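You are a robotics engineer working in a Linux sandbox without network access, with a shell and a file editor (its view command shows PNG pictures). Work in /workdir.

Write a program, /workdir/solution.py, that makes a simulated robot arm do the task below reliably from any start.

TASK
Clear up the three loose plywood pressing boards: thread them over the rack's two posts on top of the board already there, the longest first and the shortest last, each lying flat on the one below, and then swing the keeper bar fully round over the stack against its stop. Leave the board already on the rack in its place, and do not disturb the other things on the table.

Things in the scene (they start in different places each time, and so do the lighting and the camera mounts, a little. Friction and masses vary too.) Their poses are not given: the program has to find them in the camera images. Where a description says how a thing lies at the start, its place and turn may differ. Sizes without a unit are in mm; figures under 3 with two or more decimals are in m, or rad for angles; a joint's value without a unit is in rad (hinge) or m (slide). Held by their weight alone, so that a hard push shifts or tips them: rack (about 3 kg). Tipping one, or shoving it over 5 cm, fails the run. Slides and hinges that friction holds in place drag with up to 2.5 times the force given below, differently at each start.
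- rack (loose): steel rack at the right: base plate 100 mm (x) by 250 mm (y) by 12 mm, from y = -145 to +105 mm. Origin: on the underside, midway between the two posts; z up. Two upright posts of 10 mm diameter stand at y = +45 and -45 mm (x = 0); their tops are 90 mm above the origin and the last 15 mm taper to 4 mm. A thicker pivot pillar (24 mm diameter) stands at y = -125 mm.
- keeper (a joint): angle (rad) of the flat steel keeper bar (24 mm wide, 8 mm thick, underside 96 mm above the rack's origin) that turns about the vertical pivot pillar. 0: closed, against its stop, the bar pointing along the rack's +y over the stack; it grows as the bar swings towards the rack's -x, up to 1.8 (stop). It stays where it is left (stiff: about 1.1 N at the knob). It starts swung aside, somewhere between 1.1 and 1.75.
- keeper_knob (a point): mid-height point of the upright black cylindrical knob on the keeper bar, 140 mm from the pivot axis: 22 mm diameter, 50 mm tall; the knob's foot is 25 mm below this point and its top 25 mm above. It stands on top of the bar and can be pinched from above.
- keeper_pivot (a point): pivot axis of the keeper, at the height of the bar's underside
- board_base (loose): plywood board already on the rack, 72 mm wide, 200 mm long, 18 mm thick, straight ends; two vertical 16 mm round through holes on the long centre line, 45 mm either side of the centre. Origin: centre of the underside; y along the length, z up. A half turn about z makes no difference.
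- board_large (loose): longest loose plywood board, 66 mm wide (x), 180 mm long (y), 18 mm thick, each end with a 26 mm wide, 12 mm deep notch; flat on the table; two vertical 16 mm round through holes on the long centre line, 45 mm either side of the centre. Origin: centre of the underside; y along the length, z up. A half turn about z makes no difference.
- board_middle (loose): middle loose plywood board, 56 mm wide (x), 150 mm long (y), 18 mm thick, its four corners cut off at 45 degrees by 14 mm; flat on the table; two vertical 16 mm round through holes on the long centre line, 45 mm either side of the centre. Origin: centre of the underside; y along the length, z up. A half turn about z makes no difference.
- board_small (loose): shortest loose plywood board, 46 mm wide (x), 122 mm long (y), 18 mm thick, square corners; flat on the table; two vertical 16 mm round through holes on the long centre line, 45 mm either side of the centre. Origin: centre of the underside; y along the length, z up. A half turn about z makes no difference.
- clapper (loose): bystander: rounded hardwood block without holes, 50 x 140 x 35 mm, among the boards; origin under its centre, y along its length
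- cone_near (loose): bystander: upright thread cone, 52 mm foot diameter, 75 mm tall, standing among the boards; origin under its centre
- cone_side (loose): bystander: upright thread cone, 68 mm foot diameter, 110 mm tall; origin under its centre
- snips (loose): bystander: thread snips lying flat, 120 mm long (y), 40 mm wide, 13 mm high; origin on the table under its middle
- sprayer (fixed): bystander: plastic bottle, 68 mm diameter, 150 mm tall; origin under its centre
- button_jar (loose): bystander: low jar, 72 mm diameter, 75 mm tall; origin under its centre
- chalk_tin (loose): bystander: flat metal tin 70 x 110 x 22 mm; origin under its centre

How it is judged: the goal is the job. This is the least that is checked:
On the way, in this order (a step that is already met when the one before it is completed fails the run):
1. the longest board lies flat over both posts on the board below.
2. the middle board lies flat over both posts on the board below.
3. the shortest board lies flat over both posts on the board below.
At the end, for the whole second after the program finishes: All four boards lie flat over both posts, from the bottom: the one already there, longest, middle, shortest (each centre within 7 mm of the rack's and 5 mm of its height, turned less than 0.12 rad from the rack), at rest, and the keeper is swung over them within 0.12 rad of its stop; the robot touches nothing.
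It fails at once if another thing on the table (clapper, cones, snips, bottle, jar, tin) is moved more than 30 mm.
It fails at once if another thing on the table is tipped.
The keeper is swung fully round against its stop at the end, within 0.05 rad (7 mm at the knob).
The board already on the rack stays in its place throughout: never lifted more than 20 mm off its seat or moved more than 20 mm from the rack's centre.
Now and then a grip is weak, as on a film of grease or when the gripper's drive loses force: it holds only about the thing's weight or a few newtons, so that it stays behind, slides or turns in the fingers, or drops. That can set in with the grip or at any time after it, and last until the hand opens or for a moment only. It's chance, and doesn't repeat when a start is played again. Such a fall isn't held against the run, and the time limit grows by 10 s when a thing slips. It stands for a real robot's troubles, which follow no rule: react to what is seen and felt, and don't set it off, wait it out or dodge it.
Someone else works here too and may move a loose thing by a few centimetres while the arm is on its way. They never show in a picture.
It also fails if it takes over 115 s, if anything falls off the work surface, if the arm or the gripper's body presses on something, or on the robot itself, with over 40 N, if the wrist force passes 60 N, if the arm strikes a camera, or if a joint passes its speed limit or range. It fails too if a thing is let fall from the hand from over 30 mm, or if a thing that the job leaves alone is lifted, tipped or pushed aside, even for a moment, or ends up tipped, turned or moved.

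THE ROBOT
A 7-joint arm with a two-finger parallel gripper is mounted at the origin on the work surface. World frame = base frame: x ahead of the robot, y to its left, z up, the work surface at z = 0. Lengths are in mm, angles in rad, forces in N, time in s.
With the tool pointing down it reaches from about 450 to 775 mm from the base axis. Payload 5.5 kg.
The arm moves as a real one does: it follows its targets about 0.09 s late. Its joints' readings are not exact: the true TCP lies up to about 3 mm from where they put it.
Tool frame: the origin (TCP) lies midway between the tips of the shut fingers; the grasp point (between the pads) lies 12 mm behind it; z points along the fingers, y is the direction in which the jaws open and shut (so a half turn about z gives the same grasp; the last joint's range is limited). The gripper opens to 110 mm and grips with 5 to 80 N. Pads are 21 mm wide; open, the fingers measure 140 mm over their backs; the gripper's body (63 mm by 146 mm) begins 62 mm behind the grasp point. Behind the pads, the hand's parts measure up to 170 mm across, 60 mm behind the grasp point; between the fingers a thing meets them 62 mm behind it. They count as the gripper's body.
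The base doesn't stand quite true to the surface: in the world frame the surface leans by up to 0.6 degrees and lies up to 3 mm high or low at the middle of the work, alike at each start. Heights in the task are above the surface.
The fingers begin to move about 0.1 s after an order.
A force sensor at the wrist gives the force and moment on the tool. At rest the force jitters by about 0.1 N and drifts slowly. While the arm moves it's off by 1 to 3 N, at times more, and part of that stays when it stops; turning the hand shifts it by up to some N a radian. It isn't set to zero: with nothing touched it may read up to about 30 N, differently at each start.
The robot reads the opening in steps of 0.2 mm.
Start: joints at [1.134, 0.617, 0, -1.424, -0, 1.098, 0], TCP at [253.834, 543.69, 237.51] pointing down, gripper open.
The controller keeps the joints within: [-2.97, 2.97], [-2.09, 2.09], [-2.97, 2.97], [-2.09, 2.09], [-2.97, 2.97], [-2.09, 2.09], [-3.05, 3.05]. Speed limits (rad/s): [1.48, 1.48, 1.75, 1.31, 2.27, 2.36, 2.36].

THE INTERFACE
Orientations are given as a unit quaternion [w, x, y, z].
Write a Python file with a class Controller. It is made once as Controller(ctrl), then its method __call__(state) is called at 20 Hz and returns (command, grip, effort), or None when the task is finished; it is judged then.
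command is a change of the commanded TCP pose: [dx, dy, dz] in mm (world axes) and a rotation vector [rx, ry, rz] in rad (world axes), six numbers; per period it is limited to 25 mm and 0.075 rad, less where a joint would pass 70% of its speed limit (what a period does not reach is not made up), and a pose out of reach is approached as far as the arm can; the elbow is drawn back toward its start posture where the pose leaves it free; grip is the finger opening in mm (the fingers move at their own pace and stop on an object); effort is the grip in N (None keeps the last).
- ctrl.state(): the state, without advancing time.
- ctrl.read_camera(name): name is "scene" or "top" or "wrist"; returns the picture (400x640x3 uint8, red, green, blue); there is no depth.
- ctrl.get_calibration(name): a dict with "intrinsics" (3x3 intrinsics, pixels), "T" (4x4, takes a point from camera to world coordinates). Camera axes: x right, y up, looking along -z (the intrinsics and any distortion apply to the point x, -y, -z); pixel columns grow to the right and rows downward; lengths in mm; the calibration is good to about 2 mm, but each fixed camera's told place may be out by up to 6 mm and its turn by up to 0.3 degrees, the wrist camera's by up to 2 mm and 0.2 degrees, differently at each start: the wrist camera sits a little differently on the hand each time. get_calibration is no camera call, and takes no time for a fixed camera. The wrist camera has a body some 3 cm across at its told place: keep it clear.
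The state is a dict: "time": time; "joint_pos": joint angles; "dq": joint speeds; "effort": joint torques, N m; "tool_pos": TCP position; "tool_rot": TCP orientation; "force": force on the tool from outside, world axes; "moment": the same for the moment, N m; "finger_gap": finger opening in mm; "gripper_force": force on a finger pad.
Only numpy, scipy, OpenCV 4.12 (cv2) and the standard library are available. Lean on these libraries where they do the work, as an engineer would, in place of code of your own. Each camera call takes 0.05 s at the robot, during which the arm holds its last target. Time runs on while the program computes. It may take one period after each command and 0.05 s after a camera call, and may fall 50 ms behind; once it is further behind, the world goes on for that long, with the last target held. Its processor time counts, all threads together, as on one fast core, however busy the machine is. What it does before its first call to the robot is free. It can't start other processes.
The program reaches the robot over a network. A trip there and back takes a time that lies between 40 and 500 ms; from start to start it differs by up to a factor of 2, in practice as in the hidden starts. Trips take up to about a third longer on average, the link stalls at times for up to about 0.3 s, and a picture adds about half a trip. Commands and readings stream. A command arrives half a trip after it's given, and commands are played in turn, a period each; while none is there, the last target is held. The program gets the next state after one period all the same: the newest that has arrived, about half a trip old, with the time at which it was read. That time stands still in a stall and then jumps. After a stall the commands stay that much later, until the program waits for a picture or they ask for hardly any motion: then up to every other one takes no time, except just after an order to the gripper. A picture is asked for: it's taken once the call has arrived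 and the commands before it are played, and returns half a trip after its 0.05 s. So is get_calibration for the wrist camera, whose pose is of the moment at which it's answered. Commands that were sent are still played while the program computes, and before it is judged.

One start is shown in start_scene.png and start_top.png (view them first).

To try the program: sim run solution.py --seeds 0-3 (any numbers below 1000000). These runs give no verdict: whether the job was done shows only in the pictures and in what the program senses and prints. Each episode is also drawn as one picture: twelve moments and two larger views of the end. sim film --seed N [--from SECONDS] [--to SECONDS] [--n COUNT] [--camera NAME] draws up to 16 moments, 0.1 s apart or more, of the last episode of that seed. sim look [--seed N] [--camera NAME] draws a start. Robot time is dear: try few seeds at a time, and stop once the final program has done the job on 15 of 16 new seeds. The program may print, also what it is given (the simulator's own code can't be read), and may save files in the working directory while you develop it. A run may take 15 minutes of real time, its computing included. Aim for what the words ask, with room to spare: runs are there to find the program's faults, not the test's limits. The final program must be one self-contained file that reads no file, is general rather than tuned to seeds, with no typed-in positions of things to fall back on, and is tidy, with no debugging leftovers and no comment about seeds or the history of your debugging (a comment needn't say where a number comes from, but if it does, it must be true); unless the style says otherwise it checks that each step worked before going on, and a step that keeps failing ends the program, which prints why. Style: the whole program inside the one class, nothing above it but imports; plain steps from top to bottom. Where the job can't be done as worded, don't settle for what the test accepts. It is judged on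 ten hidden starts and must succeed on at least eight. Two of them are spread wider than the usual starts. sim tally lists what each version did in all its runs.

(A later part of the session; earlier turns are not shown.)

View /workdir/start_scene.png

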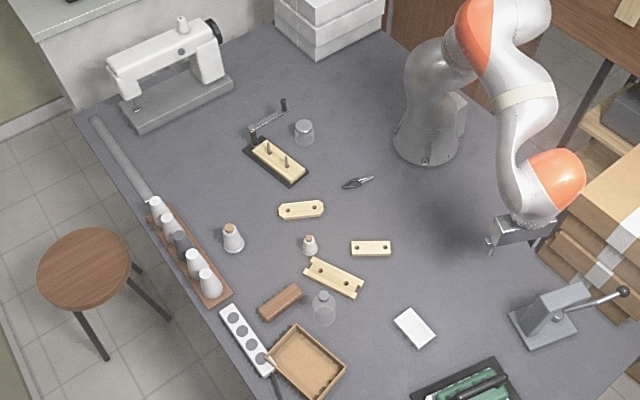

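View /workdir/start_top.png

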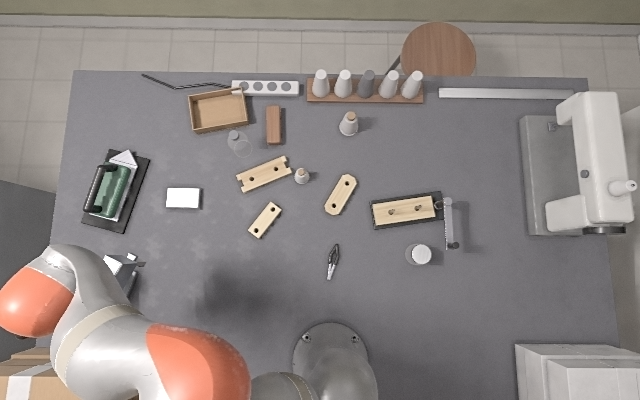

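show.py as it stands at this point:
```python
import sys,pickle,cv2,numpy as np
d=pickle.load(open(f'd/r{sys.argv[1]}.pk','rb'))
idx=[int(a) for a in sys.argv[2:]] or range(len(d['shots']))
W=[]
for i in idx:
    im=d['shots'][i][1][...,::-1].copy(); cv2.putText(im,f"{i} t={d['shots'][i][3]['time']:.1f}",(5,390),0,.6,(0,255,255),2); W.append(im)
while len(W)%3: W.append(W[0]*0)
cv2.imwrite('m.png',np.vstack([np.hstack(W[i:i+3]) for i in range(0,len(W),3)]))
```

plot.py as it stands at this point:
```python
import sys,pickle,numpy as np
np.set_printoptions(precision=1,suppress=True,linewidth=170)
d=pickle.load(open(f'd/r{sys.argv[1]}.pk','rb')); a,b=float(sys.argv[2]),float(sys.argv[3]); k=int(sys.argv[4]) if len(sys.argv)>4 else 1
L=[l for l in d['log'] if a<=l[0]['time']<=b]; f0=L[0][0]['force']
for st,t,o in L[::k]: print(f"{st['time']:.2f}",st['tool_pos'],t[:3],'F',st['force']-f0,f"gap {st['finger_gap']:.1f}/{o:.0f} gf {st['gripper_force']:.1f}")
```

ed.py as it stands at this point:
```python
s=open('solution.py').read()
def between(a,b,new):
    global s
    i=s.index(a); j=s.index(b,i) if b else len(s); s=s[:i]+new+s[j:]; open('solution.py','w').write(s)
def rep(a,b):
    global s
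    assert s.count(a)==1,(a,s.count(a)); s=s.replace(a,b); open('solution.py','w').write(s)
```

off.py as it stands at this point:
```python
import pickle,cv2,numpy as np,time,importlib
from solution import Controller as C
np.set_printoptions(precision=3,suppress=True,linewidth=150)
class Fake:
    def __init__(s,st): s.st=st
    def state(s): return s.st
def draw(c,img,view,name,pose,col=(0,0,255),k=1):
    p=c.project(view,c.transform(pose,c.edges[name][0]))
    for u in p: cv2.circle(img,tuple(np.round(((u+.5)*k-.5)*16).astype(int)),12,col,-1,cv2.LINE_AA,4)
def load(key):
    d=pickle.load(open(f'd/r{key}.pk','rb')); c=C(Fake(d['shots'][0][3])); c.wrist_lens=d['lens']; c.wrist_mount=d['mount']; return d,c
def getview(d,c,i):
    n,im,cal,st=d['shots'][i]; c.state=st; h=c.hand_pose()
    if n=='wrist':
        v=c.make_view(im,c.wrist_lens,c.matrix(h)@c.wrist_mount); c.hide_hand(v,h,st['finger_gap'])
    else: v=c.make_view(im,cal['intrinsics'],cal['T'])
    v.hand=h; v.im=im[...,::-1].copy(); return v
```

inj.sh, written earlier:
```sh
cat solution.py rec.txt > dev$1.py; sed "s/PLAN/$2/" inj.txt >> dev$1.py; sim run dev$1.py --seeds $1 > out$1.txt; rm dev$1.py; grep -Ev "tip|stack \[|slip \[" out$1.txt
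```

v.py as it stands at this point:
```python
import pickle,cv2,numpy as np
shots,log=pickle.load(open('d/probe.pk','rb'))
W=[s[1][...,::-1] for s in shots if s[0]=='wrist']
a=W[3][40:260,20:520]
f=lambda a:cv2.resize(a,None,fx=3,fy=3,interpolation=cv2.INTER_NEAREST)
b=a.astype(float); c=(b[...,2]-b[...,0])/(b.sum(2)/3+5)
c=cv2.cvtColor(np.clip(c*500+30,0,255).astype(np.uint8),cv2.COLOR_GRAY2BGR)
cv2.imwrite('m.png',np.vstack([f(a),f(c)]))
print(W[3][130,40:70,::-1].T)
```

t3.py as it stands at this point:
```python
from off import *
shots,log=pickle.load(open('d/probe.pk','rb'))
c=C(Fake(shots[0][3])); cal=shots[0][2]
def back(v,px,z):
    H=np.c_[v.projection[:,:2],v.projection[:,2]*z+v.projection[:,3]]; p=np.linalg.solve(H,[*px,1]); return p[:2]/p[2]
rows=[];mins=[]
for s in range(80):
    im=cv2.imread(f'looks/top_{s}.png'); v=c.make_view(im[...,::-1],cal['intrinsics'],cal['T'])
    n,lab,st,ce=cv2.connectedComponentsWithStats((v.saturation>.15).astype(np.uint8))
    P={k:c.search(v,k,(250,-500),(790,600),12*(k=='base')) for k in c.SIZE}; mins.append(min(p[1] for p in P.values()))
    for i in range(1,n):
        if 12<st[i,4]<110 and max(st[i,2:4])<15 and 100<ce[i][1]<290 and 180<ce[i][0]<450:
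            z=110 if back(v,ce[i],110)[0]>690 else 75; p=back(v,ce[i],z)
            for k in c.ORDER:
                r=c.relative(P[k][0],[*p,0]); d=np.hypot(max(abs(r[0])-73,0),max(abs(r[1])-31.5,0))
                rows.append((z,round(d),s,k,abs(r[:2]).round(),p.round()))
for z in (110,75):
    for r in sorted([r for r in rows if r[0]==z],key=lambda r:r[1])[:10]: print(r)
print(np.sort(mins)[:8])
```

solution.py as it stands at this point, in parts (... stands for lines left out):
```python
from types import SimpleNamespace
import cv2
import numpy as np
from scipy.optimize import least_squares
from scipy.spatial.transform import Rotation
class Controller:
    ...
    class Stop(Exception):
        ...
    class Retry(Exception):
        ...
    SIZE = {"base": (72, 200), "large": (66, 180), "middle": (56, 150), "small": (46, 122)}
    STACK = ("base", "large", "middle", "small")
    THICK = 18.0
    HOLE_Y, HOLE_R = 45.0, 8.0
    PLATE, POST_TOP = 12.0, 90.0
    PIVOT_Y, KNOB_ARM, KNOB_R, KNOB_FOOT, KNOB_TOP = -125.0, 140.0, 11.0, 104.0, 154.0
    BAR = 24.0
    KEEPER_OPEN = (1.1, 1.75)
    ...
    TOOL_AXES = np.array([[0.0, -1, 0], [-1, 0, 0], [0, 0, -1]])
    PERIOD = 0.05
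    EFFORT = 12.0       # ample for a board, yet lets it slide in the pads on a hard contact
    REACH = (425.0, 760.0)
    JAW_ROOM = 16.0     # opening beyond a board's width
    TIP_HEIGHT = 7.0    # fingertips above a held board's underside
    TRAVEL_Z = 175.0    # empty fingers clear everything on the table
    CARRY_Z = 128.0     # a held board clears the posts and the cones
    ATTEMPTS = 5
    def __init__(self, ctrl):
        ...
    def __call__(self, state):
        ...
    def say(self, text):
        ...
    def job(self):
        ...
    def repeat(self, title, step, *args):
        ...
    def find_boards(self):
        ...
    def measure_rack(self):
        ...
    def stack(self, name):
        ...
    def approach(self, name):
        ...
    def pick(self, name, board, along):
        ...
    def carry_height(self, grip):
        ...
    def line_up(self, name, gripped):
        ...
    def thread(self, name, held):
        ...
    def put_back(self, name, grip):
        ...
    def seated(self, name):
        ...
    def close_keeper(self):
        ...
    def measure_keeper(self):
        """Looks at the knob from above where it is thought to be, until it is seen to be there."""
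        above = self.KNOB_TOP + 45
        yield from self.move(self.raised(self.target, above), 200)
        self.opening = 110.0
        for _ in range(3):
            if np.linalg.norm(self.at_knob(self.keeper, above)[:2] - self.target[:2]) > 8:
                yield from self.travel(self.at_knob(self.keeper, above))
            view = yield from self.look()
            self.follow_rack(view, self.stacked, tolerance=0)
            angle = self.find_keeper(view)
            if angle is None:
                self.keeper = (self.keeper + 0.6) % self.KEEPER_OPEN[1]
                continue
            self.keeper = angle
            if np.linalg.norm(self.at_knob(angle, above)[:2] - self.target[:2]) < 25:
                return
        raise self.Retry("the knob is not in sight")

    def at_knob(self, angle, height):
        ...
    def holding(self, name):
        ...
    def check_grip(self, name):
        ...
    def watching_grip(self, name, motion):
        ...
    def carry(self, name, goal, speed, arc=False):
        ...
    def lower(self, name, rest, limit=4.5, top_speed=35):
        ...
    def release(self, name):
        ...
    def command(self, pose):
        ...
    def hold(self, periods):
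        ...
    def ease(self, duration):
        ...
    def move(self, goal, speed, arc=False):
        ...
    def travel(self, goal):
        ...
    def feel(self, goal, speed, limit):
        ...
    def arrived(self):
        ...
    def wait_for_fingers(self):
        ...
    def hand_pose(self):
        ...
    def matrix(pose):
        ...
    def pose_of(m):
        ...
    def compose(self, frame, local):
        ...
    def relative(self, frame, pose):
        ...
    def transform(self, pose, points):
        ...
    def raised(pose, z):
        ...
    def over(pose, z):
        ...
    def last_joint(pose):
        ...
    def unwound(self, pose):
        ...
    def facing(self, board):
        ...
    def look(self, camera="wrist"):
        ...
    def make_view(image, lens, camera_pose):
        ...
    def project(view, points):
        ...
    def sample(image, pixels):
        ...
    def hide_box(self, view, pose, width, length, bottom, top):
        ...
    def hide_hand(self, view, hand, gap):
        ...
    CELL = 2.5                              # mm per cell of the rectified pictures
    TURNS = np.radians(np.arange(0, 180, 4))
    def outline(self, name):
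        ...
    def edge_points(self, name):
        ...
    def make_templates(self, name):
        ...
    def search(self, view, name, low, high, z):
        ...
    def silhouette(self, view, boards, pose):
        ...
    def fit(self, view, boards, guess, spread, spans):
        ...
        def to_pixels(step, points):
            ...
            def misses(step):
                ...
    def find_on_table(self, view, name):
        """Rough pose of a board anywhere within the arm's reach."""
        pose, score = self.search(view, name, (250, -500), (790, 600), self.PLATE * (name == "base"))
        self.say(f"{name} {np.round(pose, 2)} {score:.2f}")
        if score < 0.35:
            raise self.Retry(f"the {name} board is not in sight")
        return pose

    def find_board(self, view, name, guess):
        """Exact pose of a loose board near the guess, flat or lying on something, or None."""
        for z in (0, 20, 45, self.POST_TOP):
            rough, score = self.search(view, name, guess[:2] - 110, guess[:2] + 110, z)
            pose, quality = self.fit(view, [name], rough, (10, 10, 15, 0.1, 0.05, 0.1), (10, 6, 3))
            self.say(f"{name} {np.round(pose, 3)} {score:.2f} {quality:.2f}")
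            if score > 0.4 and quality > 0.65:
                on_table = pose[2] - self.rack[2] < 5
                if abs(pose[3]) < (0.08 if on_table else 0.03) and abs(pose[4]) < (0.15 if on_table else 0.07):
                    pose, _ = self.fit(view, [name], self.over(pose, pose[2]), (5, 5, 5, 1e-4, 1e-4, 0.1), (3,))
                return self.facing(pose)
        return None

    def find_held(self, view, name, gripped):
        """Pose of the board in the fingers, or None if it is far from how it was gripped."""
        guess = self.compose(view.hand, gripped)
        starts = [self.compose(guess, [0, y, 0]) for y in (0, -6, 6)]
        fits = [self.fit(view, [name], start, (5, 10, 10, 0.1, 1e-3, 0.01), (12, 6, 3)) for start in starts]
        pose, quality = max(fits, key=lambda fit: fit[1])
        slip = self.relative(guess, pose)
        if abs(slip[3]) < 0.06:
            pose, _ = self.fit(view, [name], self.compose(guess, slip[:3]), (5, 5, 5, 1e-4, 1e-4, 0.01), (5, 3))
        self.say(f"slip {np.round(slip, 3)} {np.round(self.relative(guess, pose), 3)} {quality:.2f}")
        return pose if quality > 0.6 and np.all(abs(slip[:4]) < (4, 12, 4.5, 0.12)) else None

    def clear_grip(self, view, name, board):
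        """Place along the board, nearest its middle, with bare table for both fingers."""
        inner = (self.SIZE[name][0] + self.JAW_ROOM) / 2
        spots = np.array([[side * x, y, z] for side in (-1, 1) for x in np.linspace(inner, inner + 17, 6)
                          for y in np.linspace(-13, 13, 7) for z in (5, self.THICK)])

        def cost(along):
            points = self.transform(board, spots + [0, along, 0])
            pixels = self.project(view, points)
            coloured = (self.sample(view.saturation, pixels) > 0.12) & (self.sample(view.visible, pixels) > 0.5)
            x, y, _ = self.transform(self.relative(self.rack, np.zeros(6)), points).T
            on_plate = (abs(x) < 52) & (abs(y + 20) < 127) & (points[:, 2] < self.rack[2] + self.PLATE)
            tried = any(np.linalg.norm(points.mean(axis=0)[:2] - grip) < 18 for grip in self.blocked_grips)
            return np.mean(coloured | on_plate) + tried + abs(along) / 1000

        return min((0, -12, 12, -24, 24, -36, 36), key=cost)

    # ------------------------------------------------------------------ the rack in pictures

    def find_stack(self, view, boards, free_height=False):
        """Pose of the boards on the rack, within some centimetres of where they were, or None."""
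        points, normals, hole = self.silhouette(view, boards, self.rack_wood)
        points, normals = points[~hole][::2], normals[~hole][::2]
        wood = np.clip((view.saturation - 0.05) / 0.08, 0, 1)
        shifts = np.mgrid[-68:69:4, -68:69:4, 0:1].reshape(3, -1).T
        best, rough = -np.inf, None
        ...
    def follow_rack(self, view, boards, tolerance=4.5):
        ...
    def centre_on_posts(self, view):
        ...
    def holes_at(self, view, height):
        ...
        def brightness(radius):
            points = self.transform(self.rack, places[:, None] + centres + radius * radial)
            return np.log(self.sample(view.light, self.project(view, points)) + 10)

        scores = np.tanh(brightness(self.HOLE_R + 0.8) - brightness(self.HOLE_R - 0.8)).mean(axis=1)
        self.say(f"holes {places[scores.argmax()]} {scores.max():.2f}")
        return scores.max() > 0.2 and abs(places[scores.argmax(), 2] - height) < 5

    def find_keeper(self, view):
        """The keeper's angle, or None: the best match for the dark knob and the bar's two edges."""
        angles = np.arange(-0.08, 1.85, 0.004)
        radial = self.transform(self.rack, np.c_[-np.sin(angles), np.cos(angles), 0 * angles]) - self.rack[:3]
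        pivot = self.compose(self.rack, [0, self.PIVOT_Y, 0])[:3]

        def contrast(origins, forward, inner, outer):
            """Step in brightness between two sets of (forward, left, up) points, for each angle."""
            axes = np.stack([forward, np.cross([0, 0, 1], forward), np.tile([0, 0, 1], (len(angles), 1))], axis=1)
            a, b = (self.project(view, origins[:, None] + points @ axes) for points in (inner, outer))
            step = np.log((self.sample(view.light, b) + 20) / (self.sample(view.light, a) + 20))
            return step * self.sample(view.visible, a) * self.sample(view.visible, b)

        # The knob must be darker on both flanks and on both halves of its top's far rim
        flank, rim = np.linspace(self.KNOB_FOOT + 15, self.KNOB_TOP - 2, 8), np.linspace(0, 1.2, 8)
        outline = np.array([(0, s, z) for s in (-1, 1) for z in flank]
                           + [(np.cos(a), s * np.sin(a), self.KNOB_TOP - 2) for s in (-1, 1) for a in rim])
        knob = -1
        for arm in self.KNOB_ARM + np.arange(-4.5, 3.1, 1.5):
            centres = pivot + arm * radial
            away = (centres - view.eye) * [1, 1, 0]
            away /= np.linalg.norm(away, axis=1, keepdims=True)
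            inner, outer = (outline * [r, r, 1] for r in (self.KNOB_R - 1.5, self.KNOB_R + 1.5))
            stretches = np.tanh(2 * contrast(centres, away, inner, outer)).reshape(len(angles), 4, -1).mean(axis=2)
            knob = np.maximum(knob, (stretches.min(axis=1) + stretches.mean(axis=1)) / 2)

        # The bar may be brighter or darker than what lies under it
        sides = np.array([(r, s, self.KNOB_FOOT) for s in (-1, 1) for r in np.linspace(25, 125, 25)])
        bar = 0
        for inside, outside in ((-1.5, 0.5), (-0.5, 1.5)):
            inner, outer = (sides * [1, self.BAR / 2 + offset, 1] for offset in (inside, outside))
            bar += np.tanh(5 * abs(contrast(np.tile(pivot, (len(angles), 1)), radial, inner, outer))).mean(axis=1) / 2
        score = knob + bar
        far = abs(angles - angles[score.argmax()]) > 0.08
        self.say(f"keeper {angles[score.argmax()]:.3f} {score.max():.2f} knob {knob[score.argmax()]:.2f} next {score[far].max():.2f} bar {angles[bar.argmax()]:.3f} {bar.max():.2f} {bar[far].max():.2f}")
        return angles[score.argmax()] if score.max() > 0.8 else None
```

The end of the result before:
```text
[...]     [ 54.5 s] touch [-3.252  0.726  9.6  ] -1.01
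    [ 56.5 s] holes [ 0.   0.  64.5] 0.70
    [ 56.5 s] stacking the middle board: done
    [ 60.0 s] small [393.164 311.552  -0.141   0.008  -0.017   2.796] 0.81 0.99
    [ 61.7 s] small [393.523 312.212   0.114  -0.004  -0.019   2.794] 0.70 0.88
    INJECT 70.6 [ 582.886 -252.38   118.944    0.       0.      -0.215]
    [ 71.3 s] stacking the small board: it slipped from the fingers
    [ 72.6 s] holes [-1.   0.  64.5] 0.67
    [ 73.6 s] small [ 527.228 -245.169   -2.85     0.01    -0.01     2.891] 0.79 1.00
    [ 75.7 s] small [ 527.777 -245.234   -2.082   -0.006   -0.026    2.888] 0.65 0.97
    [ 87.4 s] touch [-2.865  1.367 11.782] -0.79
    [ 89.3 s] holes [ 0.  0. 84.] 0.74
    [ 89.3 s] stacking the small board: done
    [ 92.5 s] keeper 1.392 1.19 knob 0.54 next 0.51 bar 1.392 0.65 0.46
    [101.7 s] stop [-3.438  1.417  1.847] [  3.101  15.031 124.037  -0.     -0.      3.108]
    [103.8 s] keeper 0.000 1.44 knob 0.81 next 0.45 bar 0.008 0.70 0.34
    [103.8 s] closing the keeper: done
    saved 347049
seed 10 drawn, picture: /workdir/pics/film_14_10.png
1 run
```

```bash
cd /workdir; python3 show.py 308439 2 3 4 5 6 7; cp m.png m2.png; sim film --seed 7 --from 15.2 --to 17.4 --n 12; python3 plot.py 308439 15.2 17.1 2; sim tally | tail -4
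```

View /workdir/m2.png

```text
picture: /workdir/pics/part_2_7.png
15.20 [615.9 196.4 127.9] [611.6  78.9 128. ] F [0. 0. 0.] gap 65.8/54 gf 12.0
15.29 [616.5 179.5 127.9] [608.8  59.3 128. ] F [ 0.6 -0.7  0.2] gap 65.8/54 gf 12.0
15.40 [616.8 157.6 127.9] [605.7  41.6 128. ] F [-0.3  1.3  0.3] gap 65.8/54 gf 12.0
15.50 [616.3 136.3 128. ] [602.6  26.5 128. ] F [-1.   1.2 -0.1] gap 65.8/54 gf 12.0
15.60 [615.1 114.4 127.9] [599.8  14.3 128. ] F [-1.3  0.3 -0.5] gap 65.8/54 gf 12.0
15.70 [613.2  93.  127.9] [597.7   5.7 128. ] F [ 0.8  0.4 -0.6] gap 65.8/54 gf 12.0
15.80 [610.6  72.5 128. ] [596.6   1.1 128. ] F [-0.2  0.4 -0.4] gap 65.8/54 gf 12.0
15.90 [607.7  53.5 128. ] [596.4   0.5 128. ] F [-1.   1.4  1.7] gap 67.1/54 gf 0.0
16.00 [604.7  36.6 128. ] [596.4   0.5 128. ] F [-2.5  2.3  2.2] gap 59.1/54 gf 0.0
16.10 [601.7  22.4 128. ] [596.4   0.7 129.1] F [-1.8  1.2  2. ] gap 54.7/54 gf 0.0
16.80 [596.4   0.6 128. ] [596.4   0.7 134.5] F [-1.3  2.1  1.4] gap 54.0/54 gf 0.0
16.90 [596.3   0.6 128. ] [596.4   0.7 138. ] F [-1.2  1.9  1.5] gap 54.0/54 gf 0.0
17.00 [596.3   0.5 128.4] [596.4   0.7 142.7] F [-1.1  1.6  0.9] gap 54.0/110 gf 0.0
17.09 [596.2   0.6 131.3] [596.4   0.7 153.4] F [-1.   1.8  0.8] gap 54.0/110 gf 0.0
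version 4, dev.py: 6 runs, on seeds 4-9; peak wrist force 62 N, highest fall 0 mm, largest shift of a thing to be left alone 0 mm
version 5, dev7.py: 1 runs, on seeds 7; peak wrist force 3 N, highest fall 68 mm, largest shift of a thing to be left alone 2 mm
version 6, dev10.py: 1 runs, on seeds 10; peak wrist force 26 N, highest fall 87 mm, largest shift of a thing to be left alone 0 mm
The program as it stands hasn't run.
```

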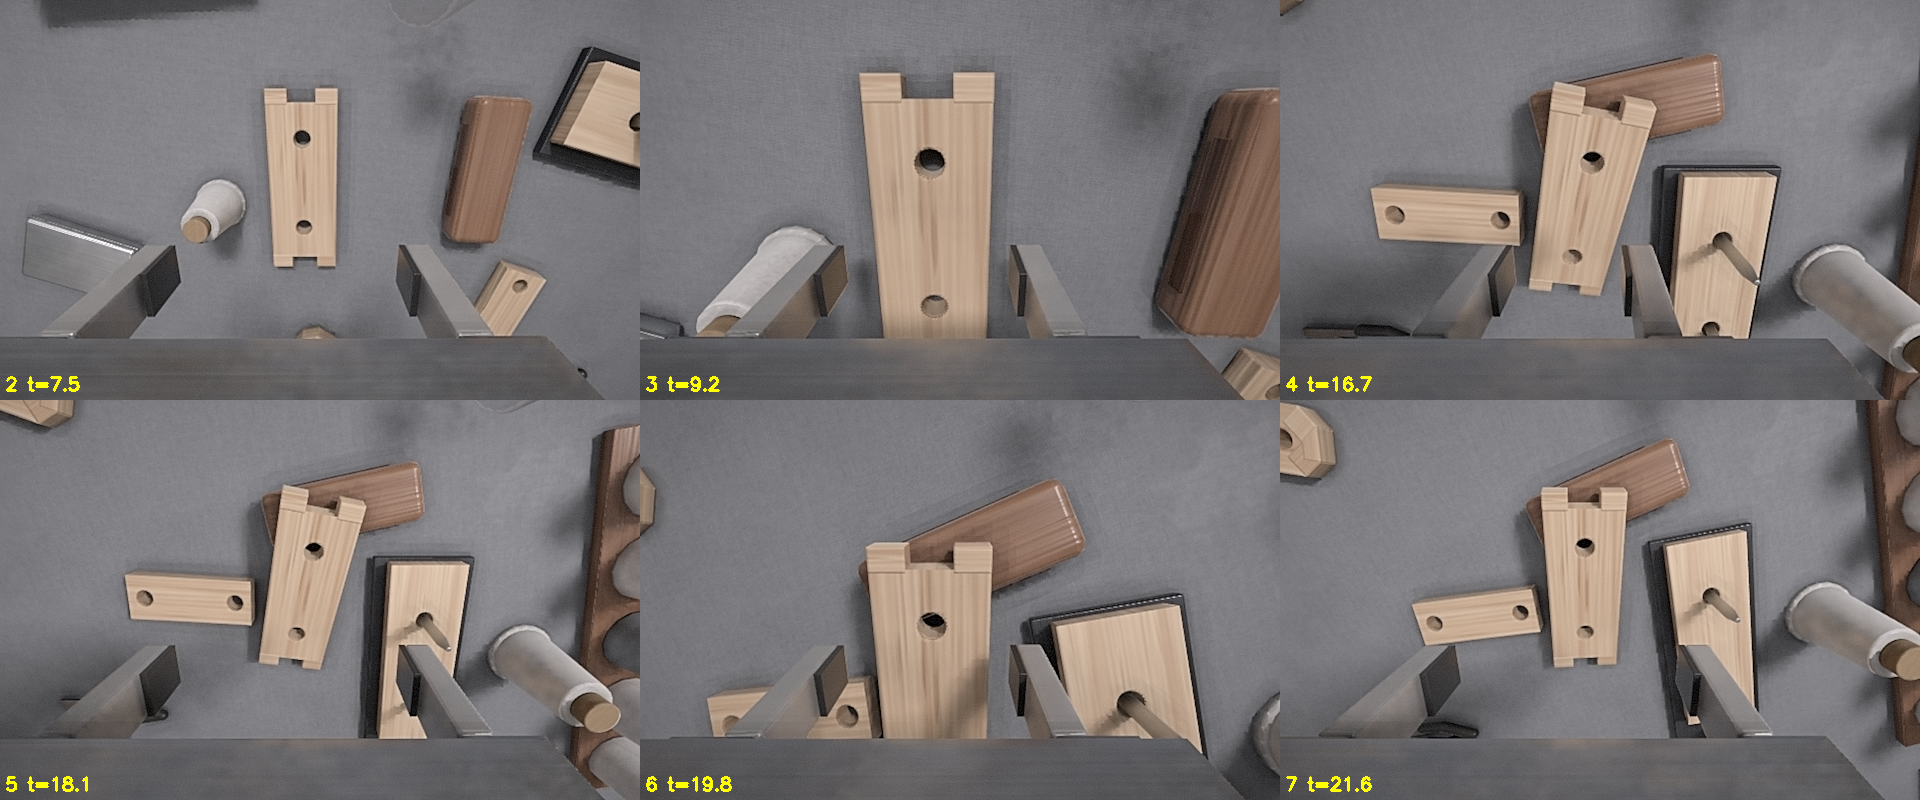

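```bash
cd /workdir; python3 - <<'E'
from ed import *
between("    def find_board(self","    def find_held",'''    def find_board(self, view, name, guess):
        """Exact pose of a loose board near the guess, flat or lying on something, or None."""
        for z in (0, None, 20, 45, self.POST_TOP):
            rough = guess if z is None else self.search(view, name, guess[:2] - 130, guess[:2] + 130, z)[0]
            pose, quality = self.fit(view, [name], rough, (10, 10, 15, 0.2, 0.1, 0.1), (12, 8, 5, 3))
            self.say(f"{name} {np.round(pose, 3)} {z} {quality:.2f}")
            if quality > 0.72:
                on_table = pose[2] - self.rack[2] < 5
                if abs(pose[3]) < (0.08 if on_table else 0.03) and abs(pose[4]) < (0.15 if on_table else 0.07):
                    pose, _ = self.fit(view, [name], self.over(pose, pose[2]), (5, 5, 5, 1e-4, 1e-4, 0.1), (3,))
                return self.facing(pose)
        return None

''')
between("    def clear_grip","    # ------------------------------------------------------------------ the rack in",'''    def clear_grip(self, view, name, board):
        """Place along the board, nearest its middle, with room for the fingers and the hand."""
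        inner = (self.SIZE[name][0] + self.JAW_ROOM) / 2
        fingers = np.array([[side * x, y, z] for side in (-1, 1) for x in np.linspace(inner, inner + 17, 6)
                            for y in np.linspace(-13, 13, 7) for z in (-2, self.THICK - self.TIP_HEIGHT)])
        posts = [self.compose(self.rack, [0, y, self.POST_TOP]) for y in (-self.HOLE_Y, self.HOLE_Y)]

        def cost(along):
            hand = self.compose(board, [0, along, self.TIP_HEIGHT])
            pixels = self.project(view, self.transform(hand, fingers))
            coloured = (self.sample(view.saturation, pixels) > 0.12) & (self.sample(view.visible, pixels) > 0.5)
            x, y, z = self.transform(self.relative(self.rack, hand), fingers).T
            on_plate = (abs(x) < 52) & (abs(y + 20) < 127) & (z < self.PLATE)
            tips = np.array([self.relative(hand, post)[:3] for post in posts])
            on_post = np.any((abs(tips[:, 0]) < 80) & (abs(tips[:, 1]) < 38) & (tips[:, 2] > 70))
            tried = any(np.linalg.norm(hand[:2] - grip) < 18 for grip in self.blocked_grips)
            return np.mean(coloured | on_plate) + 0.5 * on_post + tried + abs(along) / 1000

        return min((0, -12, 12, -24, 24, -36, 36), key=cost)

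''')
E
sh inj.sh 7 "{('large','carry'):22,('middle','thread'):24}"; sh inj.sh 11 "{('large','thread'):14,('small','thread'):40}"
```

```text
seed 7: ran (87.22 s, 2.43 s of it while the program computed)
  peaks (forces smoothed over 0.04 s; joint_speed as a share of its limit): {'wrist_N': 22.43, 'joint_speed': 0.64}
  printed:
    [  0.7 s] base [ 702.5 -100.    12.     0.     0.     3. ] 0.79
    [  0.7 s] large [615.   237.5    0.     0.     0.     1.68] 0.69
    [  0.7 s] middle [362.5  225.     0.     0.     0.     1.05] 0.74
    [  0.7 s] small [482.5    0.     0.     0.     0.     1.33] 0.75
    [  0.7 s] finding the boards: done
    saved 308439
    [  5.1 s] measuring the rack: done
    [  7.5 s] large [611.841 238.909   1.301   0.01   -0.021   1.68 ] 0 0.96
    [  9.3 s] large [612.262 239.382   0.753   0.004  -0.03    1.68 ] 0 0.98
    INJECT 15.2167 [608.774  59.358 128.     -0.      0.     -0.503]
    [ 16.9 s] stacking the large board: it slipped from the fingers
    [ 18.1 s] large [599.068  -0.661  23.93   -0.233  -0.116   2.72 ] 0 0.99
    [ 19.9 s] large [589.912  72.856  -1.294  -0.134  -0.406   0.765] 0 0.14
    [ 19.9 s] large [598.259   0.456  24.126   0.242   0.145  -0.413] None 0.97
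    [ 33.6 s] touch [-0.372  0.184  6.113] -0.89
    [ 35.9 s] holes [-1.  0. 48.] 0.72
    [ 35.9 s] stacking the large board: done
    [ 38.7 s] middle [360.077 227.374   2.066   0.007  -0.003   1.069] 0 0.99
    [ 40.5 s] middle [359.737 227.133   0.852   0.001   0.008   1.069] 0 0.97
    INJECT 49.175 [700.728 -98.436 105.366   0.      0.     -0.162]
    [ 49.9 s] stacking the middle board: it slipped from the fingers
    [ 51.3 s] holes [-1. -2. 63.] 0.70
    [ 51.3 s] stacking the middle board: done
    [ 54.1 s] small [478.654   1.603   0.397   0.021  -0.016   1.347] 0 0.96
    [ 55.9 s] small [479.261   2.308   0.046   0.006  -0.04    1.346] 0 0.99
    [ 68.2 s] touch [-2.318 -0.559  8.825] -0.74
    [ 70.2 s] holes [ 1.   0.  82.5] 0.68
    [ 70.2 s] stacking the small board: done
    [ 73.5 s] keeper 1.628 1.37 knob 0.71 next 0.57 bar 1.628 0.65 0.53
    [ 74.7 s] keeper 1.632 1.40 knob 0.70 next 0.59 bar 1.636 0.71 0.49
    [ 83.7 s] stop [-3.39   1.147  2.134] [  1.763  14.862 124.019   0.      0.      3.121]
    [ 85.5 s] keeper 0.004 1.51 knob 0.78 next 0.80 bar -0.004 0.74 0.42
    [ 85.5 s] closing the keeper: done
    saved 308439
seed 7 drawn, picture: /workdir/pics/film_15_7.png
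1 run
seed 11: stopped at 35.33 s: the force at the wrist passed 60 N (35.33 s, 1.12 s of it while the program computed)
  peaks (forces smoothed over 0.04 s; joint_speed as a share of its limit): {'wrist_N': 80.11, 'joint_speed': 0.7}
  printed:
    [  0.6 s] base [ 542.5  -307.5    12.      0.      0.      2.86] 0.79
    [  0.6 s] large [545.   -75.     0.     0.     0.     2.44] 0.64
    [  0.6 s] middle [492.5   62.5    0.     0.     0.     1.54] 0.61
    [  0.6 s] small [537.5  327.5    0.     0.     0.     2.51] 0.73
    [  0.6 s] finding the boards: done
    saved 317129
    [  5.3 s] measuring the rack: done
    [  7.1 s] large [550.942 -77.097  -0.503  -0.013   0.      2.441] 0 1.00
    [  8.9 s] large [550.839 -76.546  -1.138  -0.004   0.003   2.44 ] 0 1.00
    INJECT 15.6167 [ 530.984 -285.911  116.838    0.       0.      -0.29 ]
    [ 16.3 s] stacking the large board: it slipped from the fingers
    [ 17.5 s] holes [ 0.   0.  28.5] 0.72
    [ 18.5 s] large [ 482.912 -278.912    6.038   -0.013    0.212    2.854] 0 1.00
    [ 20.5 s] large [ 482.401 -278.665    4.954   -0.01     0.204    2.859] 0 1.00
    [ 23.0 s] stacking the large board: the fingers met something on the way down
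    [ 25.1 s] holes [ 0.   0.  28.5] 0.77
    [ 26.4 s] large [ 482.294 -279.222    5.643   -0.007    0.217    2.858] 0 1.00
    [ 28.2 s] large [ 481.912 -279.334    5.154    0.005    0.192    2.86 ] 0 0.99
    [ 30.6 s] stacking the large board: the fingers met something on the way down
    [ 32.8 s] holes [ 0.   0.  28.5] 0.77
    [ 34.1 s] large [ 482.162 -279.266    5.583   -0.007    0.214    2.858] 0 1.00
seed 11 drawn, picture: /workdir/pics/film_16_11.png
1 run
```

```bash
cd /workdir; python3 show.py 317129 5 6 7 9 10 12; python3 plot.py 317129 20.5 23.3 3;python3 plot.py 317129 34 36 1; sim film --seed 11 --from 34.2 --to 35.3 --n 8 --camera wrist; sim tally | tail -3
```

View /workdir/m.png

```text
20.52 [ 476.6 -277.7   48.2] [ 476.9 -277.7   43.7] F [0. 0. 0.] gap 82.0/82 gf 0.0
20.68 [ 476.5 -277.7   48.2] [ 477.9 -277.7   30. ] F [-0.1  0.2 -0.2] gap 82.0/82 gf 0.0
20.82 [ 477.  -277.9   44.4] [ 478.3 -277.7   25.5] F [-0.8 -0.4  2.1] gap 82.0/82 gf 0.0
20.98 [ 477.8 -277.7   31.8] [ 478.3 -277.7   25.5] F [-0.5 -0.  -0.1] gap 82.0/82 gf 0.0
21.12 [ 478.2 -277.6   25.7] [ 478.3 -277.7   25.3] F [ 0.   0.7 -0.1] gap 82.0/82 gf 0.0
21.27 [ 478.3 -277.7   25.5] [ 478.4 -277.7   24.8] F [0.2 0.5 0.8] gap 82.0/82 gf 0.0
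21.43 [ 478.3 -277.7   25.4] [ 478.5 -277.7   24.3] F [0.3 0.5 0.7] gap 82.0/82 gf 0.0
21.57 [ 478.4 -277.8   24.9] [ 478.6 -277.8   23.8] F [ 0.2 -0.   0.4] gap 82.0/82 gf 0.0
21.73 [ 478.5 -277.8   24.4] [ 478.7 -277.8   23.3] F [-0.3  0.3  0.4] gap 82.0/82 gf 0.0
21.88 [ 478.6 -277.8   23.9] [ 478.8 -277.8   22.8] F [-0.2  0.4  0.3] gap 82.0/82 gf 0.0
22.02 [ 478.7 -277.8   23.3] [ 478.9 -277.8   22.3] F [-0.2  0.4  0.3] gap 82.0/82 gf 0.0
22.18 [ 478.8 -277.8   22.9] [ 479.  -277.9   21.7] F [0.1 0.  0.4] gap 82.0/82 gf 0.0
22.32 [ 478.9 -277.9   22.4] [ 479.1 -277.9   21.2] F [-0.   0.2  0.4] gap 82.0/82 gf 0.0
22.48 [ 479.  -277.9   21.8] [ 479.2 -277.9   20.7] F [0.3 0.3 0.4] gap 82.0/82 gf 0.0
22.62 [ 479.1 -277.9   21.3] [ 479.3 -277.9   20.2] F [0.3 0.1 0.3] gap 82.0/82 gf 0.0
22.77 [ 479.2 -278.    20.8] [ 479.2 -278.    20.8] F [-1.1  0.6  3.6] gap 82.0/82 gf 1.6
22.93 [ 479.5 -278.1   20.5] [ 479.1 -277.9   21.5] F [-4.2  1.9 15.1] gap 82.0/82 gf 7.4
23.07 [ 479.5 -278.1   20.8] [ 479.1 -277.9   31.8] F [ 0.8 -0.6  2.2] gap 82.0/110 gf 0.9
23.23 [ 479.1 -278.    21.6] [ 479.1 -277.9   57.8] F [ 0.  -0.3 -0.3] gap 82.0/110 gf 0.0
picture: /workdir/pics/part_3_11.png
version 7, dev7.py: 1 runs, on seeds 7; peak wrist force 22 N, highest fall 60 mm, largest shift of a thing to be left alone 1 mm
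version 8, dev11.py: 1 runs, on seeds 11; peak wrist force 80 N, highest fall 15 mm, largest shift of a thing to be left alone 3 mm
The program as it stands hasn't run.
Traceback (most recent call last):
  File "/workdir/show.py", line 6, in <module>
    im=d['shots'][i][1][...,::-1].copy(); cv2.putText(im,f"{i} t={d['shots'][i][3]['time']:.1f}",(5,390),0,.6,(0,255,255),2); W.append(im)
       ~~~~~~~~~~^^^
IndexError: list index out of range
Traceback (most recent call last):
  File "/workdir/plot.py", line 4, in <module>
    L=[l for l in d['log'] if a<=l[0]['time']<=b]; f0=L[0][0]['force']
                                                      ~^^^
IndexError: list index out of range
```

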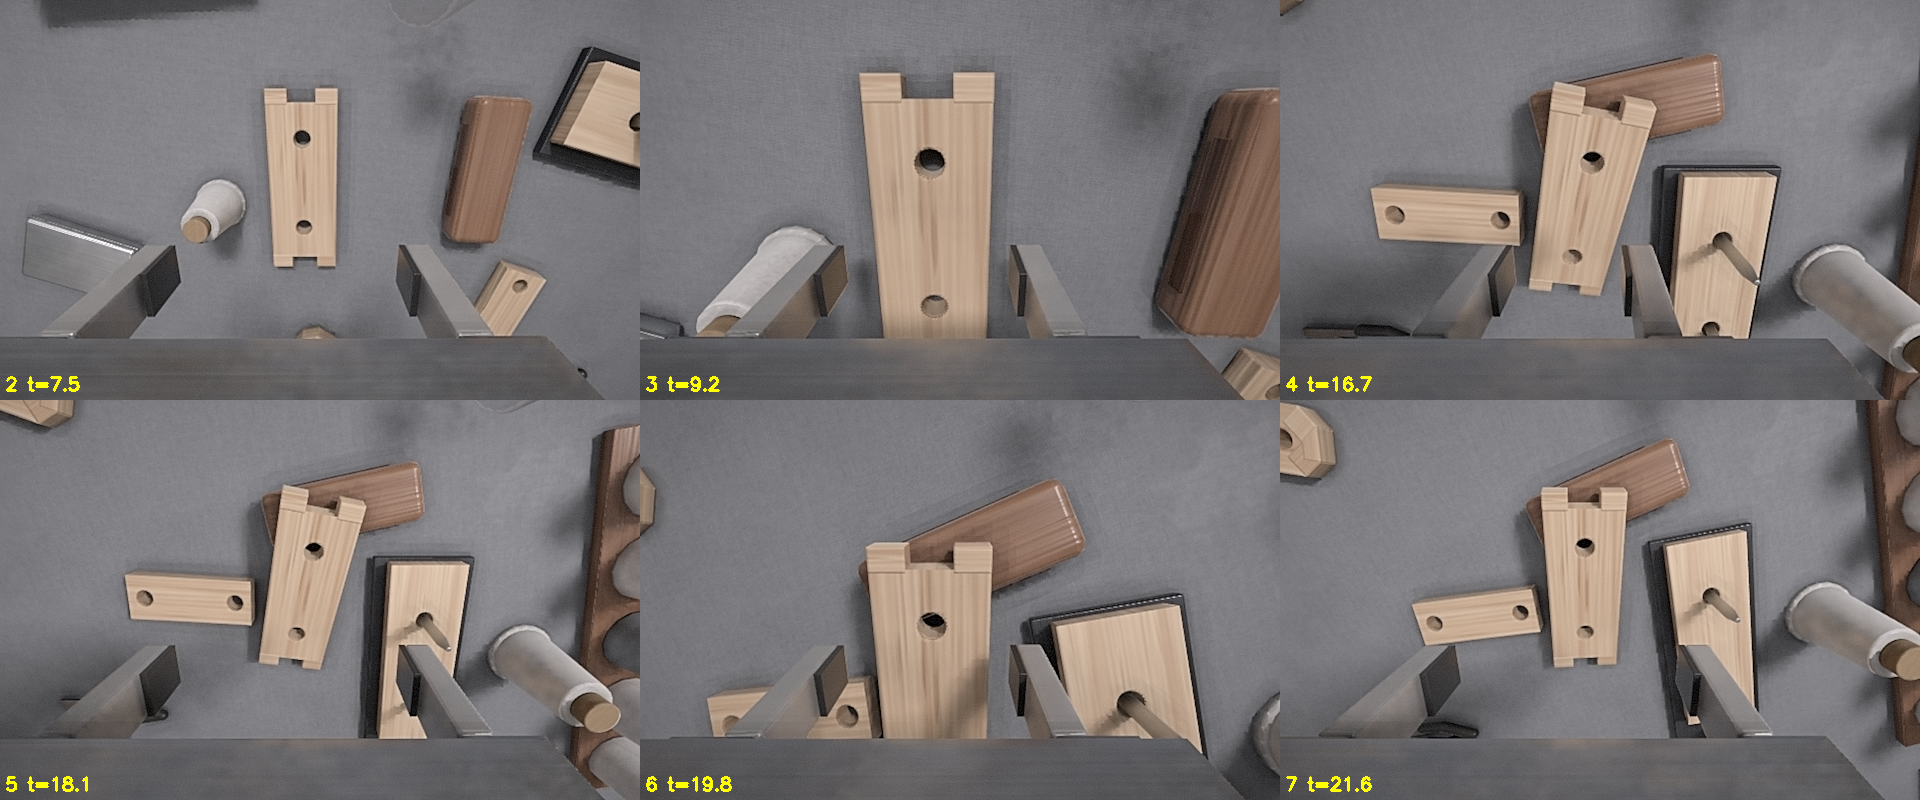

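```bash
cd /workdir; python3 show.py 317129 4 5 6 7 8 9; sim film --seed 11 --from 34.2 --to 35.3 --n 8 --camera scene
```

View /workdir/m.png

View /workdir/pics/part_3_11.png

```text
picture: /workdir/pics/part_4_11.png
```

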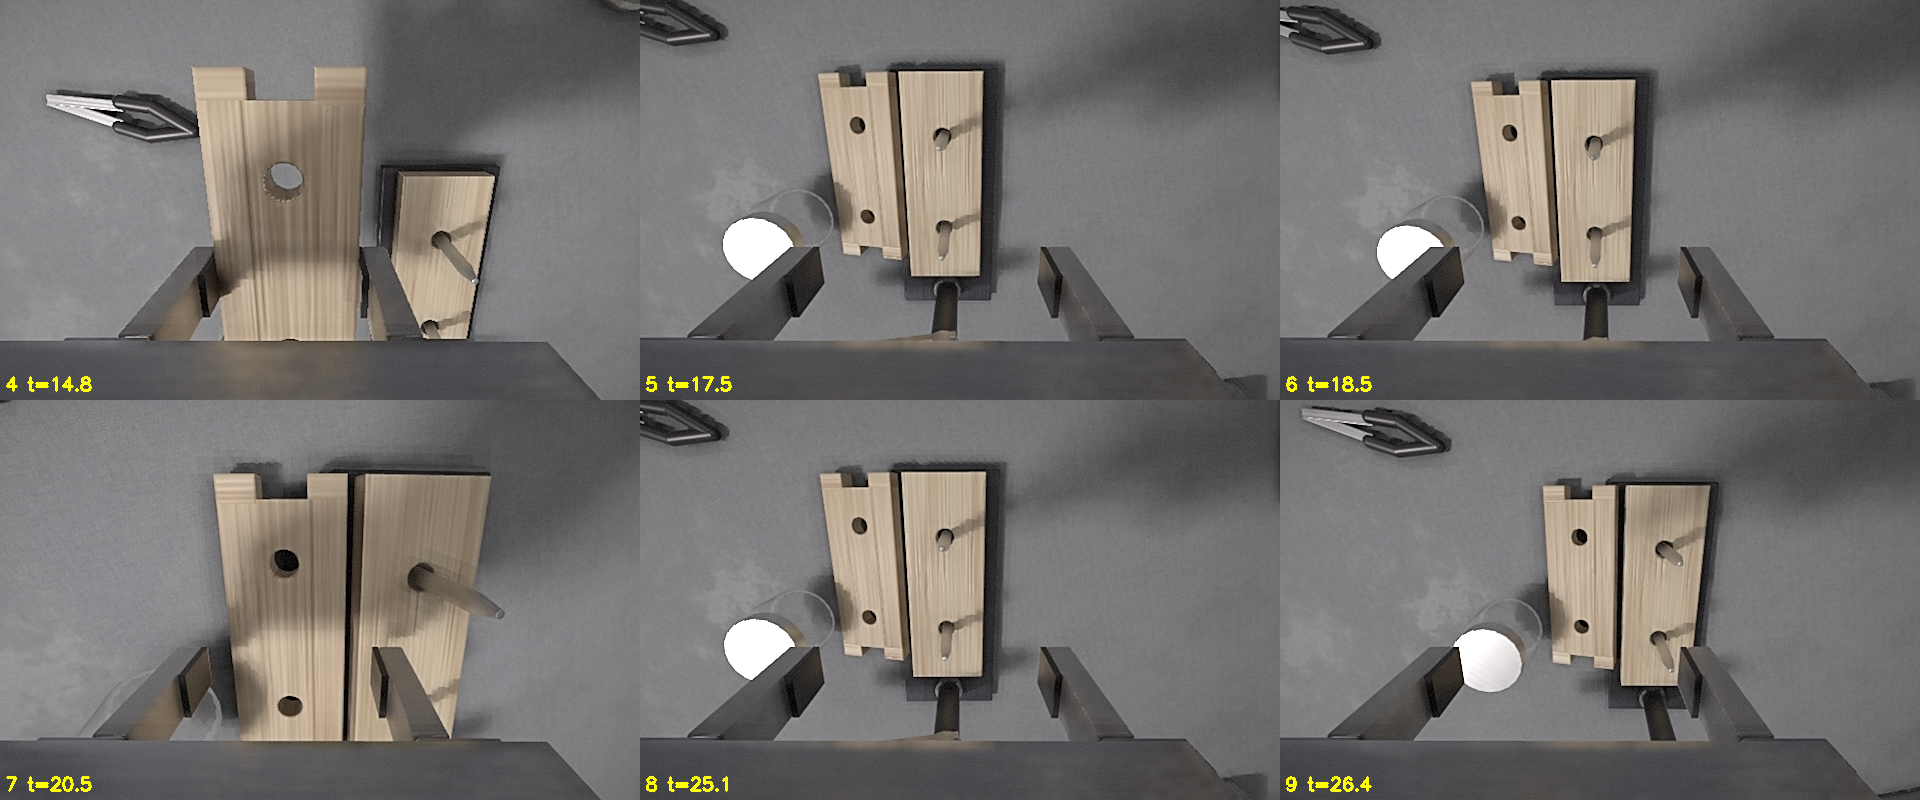

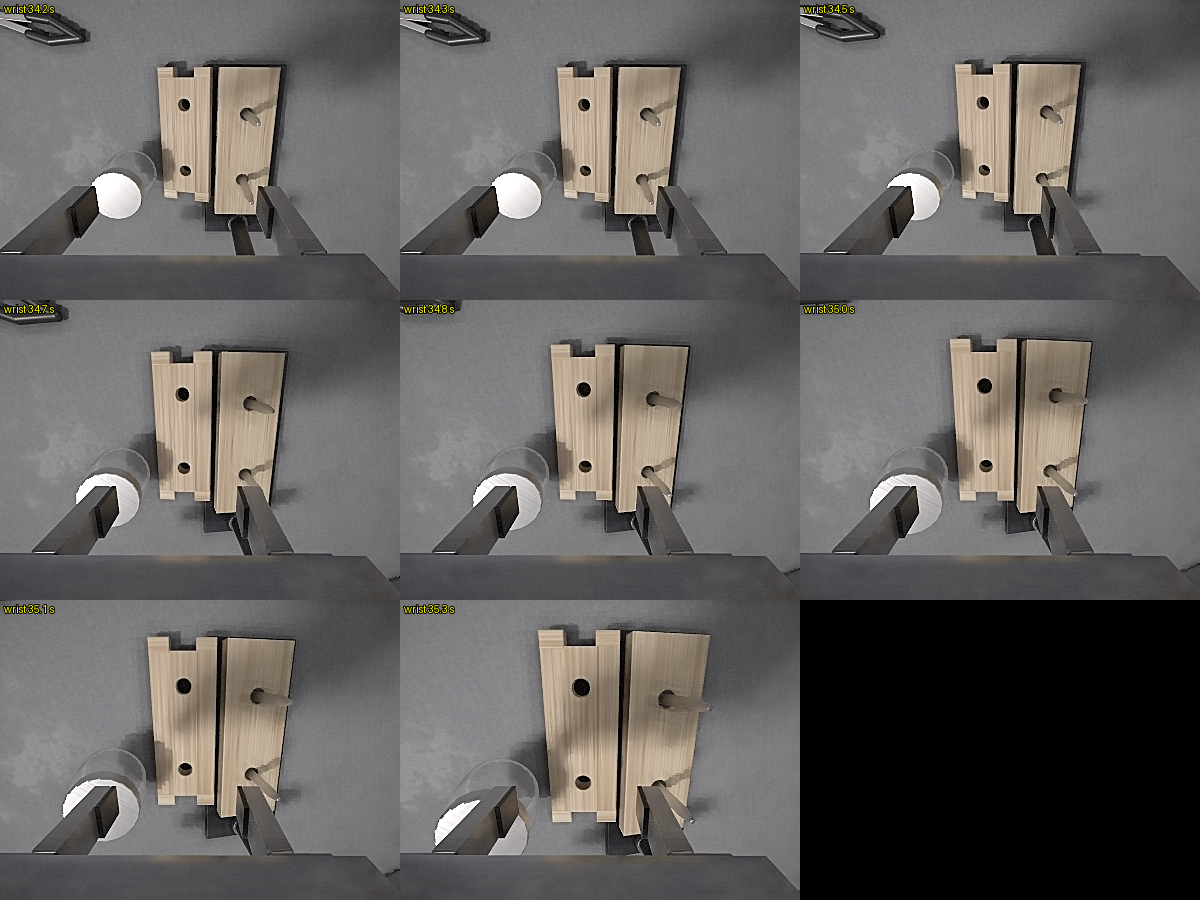

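```bash
cd /workdir; python3 - <<'E'
from ed import *
rep('''    def find_keeper(self, view):
        """The keeper's angle, or None: the best match for the dark knob and the bar's two edges."""
        angles = np.arange(-0.08, 1.85, 0.004)
''','''    def find_keeper(self, view, lowest=-0.08, band=1.5):
        """The keeper's angle that best matches the dark knob and the bar's edges: (angle, score).

        Brightness is compared band mm to either side of each edge.
        """
        angles = np.arange(lowest, 1.85, 0.004)
''')
rep("(self.KNOB_R - 1.5, self.KNOB_R + 1.5)","(self.KNOB_R - band, self.KNOB_R + band)")
rep("((-1.5, 0.5), (-0.5, 1.5))","((-band, band / 3), (-band / 3, band))")
rep("return angles[score.argmax()] if score.max() > 0.8 else None","return angles[score.argmax()], score.max()")
rep('''            angle = self.find_keeper(view)
            if angle is None:''','''            angle, score = self.find_keeper(view)
            if score < 0.85:''')
E
cat > t7.py <<'E'
from off import *
import glob,re
for f in sorted(glob.glob('d/r*.pk')):
    d,c=load(f[3:-3]); v=getview(d,c,0); say=c.say; c.say=lambda t:0
    base=c.find_on_table(v,'base'); base[5]=np.arctan(np.tan(base[5]))
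    base,q=c.fit(v,['base'],base,(5,5,.01,1e-4,1e-4,.1),(3,2))
    c.rack=c.compose(base,[0,0,-12]); c.say=say
    print([t[:13] for _,_,t in d['notes'] if t.startswith('keeper')][:1],round(q,2),end=' '); c.find_keeper(v,0.9,3.5)
shots,log=pickle.load(open('d/probe.pk','rb')); cal=shots[0][2]; ims=[]
for s in range(8,56):
    im=cv2.imread(f'looks/top_{s}.png'); v=c.make_view(im[...,::-1],cal['intrinsics'],cal['T']); c.say=lambda t:0
    base=c.find_on_table(v,'base'); base[5]=np.arctan(np.tan(base[5]))
    base,q=c.fit(v,['base'],base,(5,5,.01,1e-4,1e-4,.1),(3,2)); c.rack=c.compose(base,[0,0,-12])
    a,sc=c.find_keeper(v,0.9,3.5); p=c.project(v,c.at_knob(a,154)[None,:3])[0]; q=c.project(v,c.at_knob(1.4,154)[None,:3])[0].astype(int)
    im=cv2.resize(im,None,fx=2,fy=2,interpolation=cv2.INTER_CUBIC); cv2.circle(im,tuple((p*2+.5).astype(int)),10,(0,0,255),1)
    im=im[2*q[1]-110:2*q[1]+50,2*q[0]-80:2*q[0]+80].copy(); cv2.putText(im,f'{sc:.2f}',(2,150),0,.5,(0,255,255)); ims.append(im)
cv2.imwrite('m.png',np.vstack([np.hstack(ims[i:i+8]) for i in range(0,48,8)]))
E
python3 t7.py
```

View /workdir/m.png

```text
['keeper 1.628 '] 0.99 [  0.7 s] keeper 1.624 1.27 knob 0.54 next 0.50 bar 1.620 0.73 0.49
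['keeper 1.456 '] 0.99 [  0.7 s] keeper 1.448 1.40 knob 0.53 next 0.62 bar 1.444 0.88 0.40
['keeper 1.664 '] 0.98 [  0.6 s] keeper 1.660 1.29 knob 0.64 next 0.57 bar 1.644 0.66 0.39
[] 1.0 [  0.6 s] keeper 1.716 1.27 knob 0.76 next 0.70 bar 1.696 0.52 0.45
['keeper 1.120 '] 0.99 [  0.7 s] keeper 1.140 1.51 knob 0.77 next 0.42 bar 1.148 0.75 0.37
['keeper 1.296 '] 0.98 [  0.6 s] keeper 1.304 1.49 knob 0.72 next 0.41 bar 1.300 0.77 0.46
['keeper 1.140 '] 0.98 [  0.6 s] keeper 1.136 1.26 knob 0.71 next 0.44 bar 1.124 0.56 0.43
[] 0.98 [  0.7 s] keeper 1.476 1.49 knob 0.57 next 0.49 bar 1.476 0.92 0.45
['keeper 1.596 '] 0.98 [  0.6 s] keeper 1.584 1.41 knob 0.72 next 0.60 bar 1.576 0.70 0.40
['keeper 1.168 '] 0.99 [  0.8 s] keeper 1.172 1.44 knob 0.76 next 0.51 bar 1.172 0.67 0.37
['keeper 1.392 '] 0.98 [  0.7 s] keeper 1.368 1.56 knob 0.67 next 0.43 bar 1.368 0.89 0.43
['keeper 1.548 '] 0.98 [  0.6 s] keeper 1.548 1.36 knob 0.65 next 0.44 bar 1.548 0.71 0.34
```

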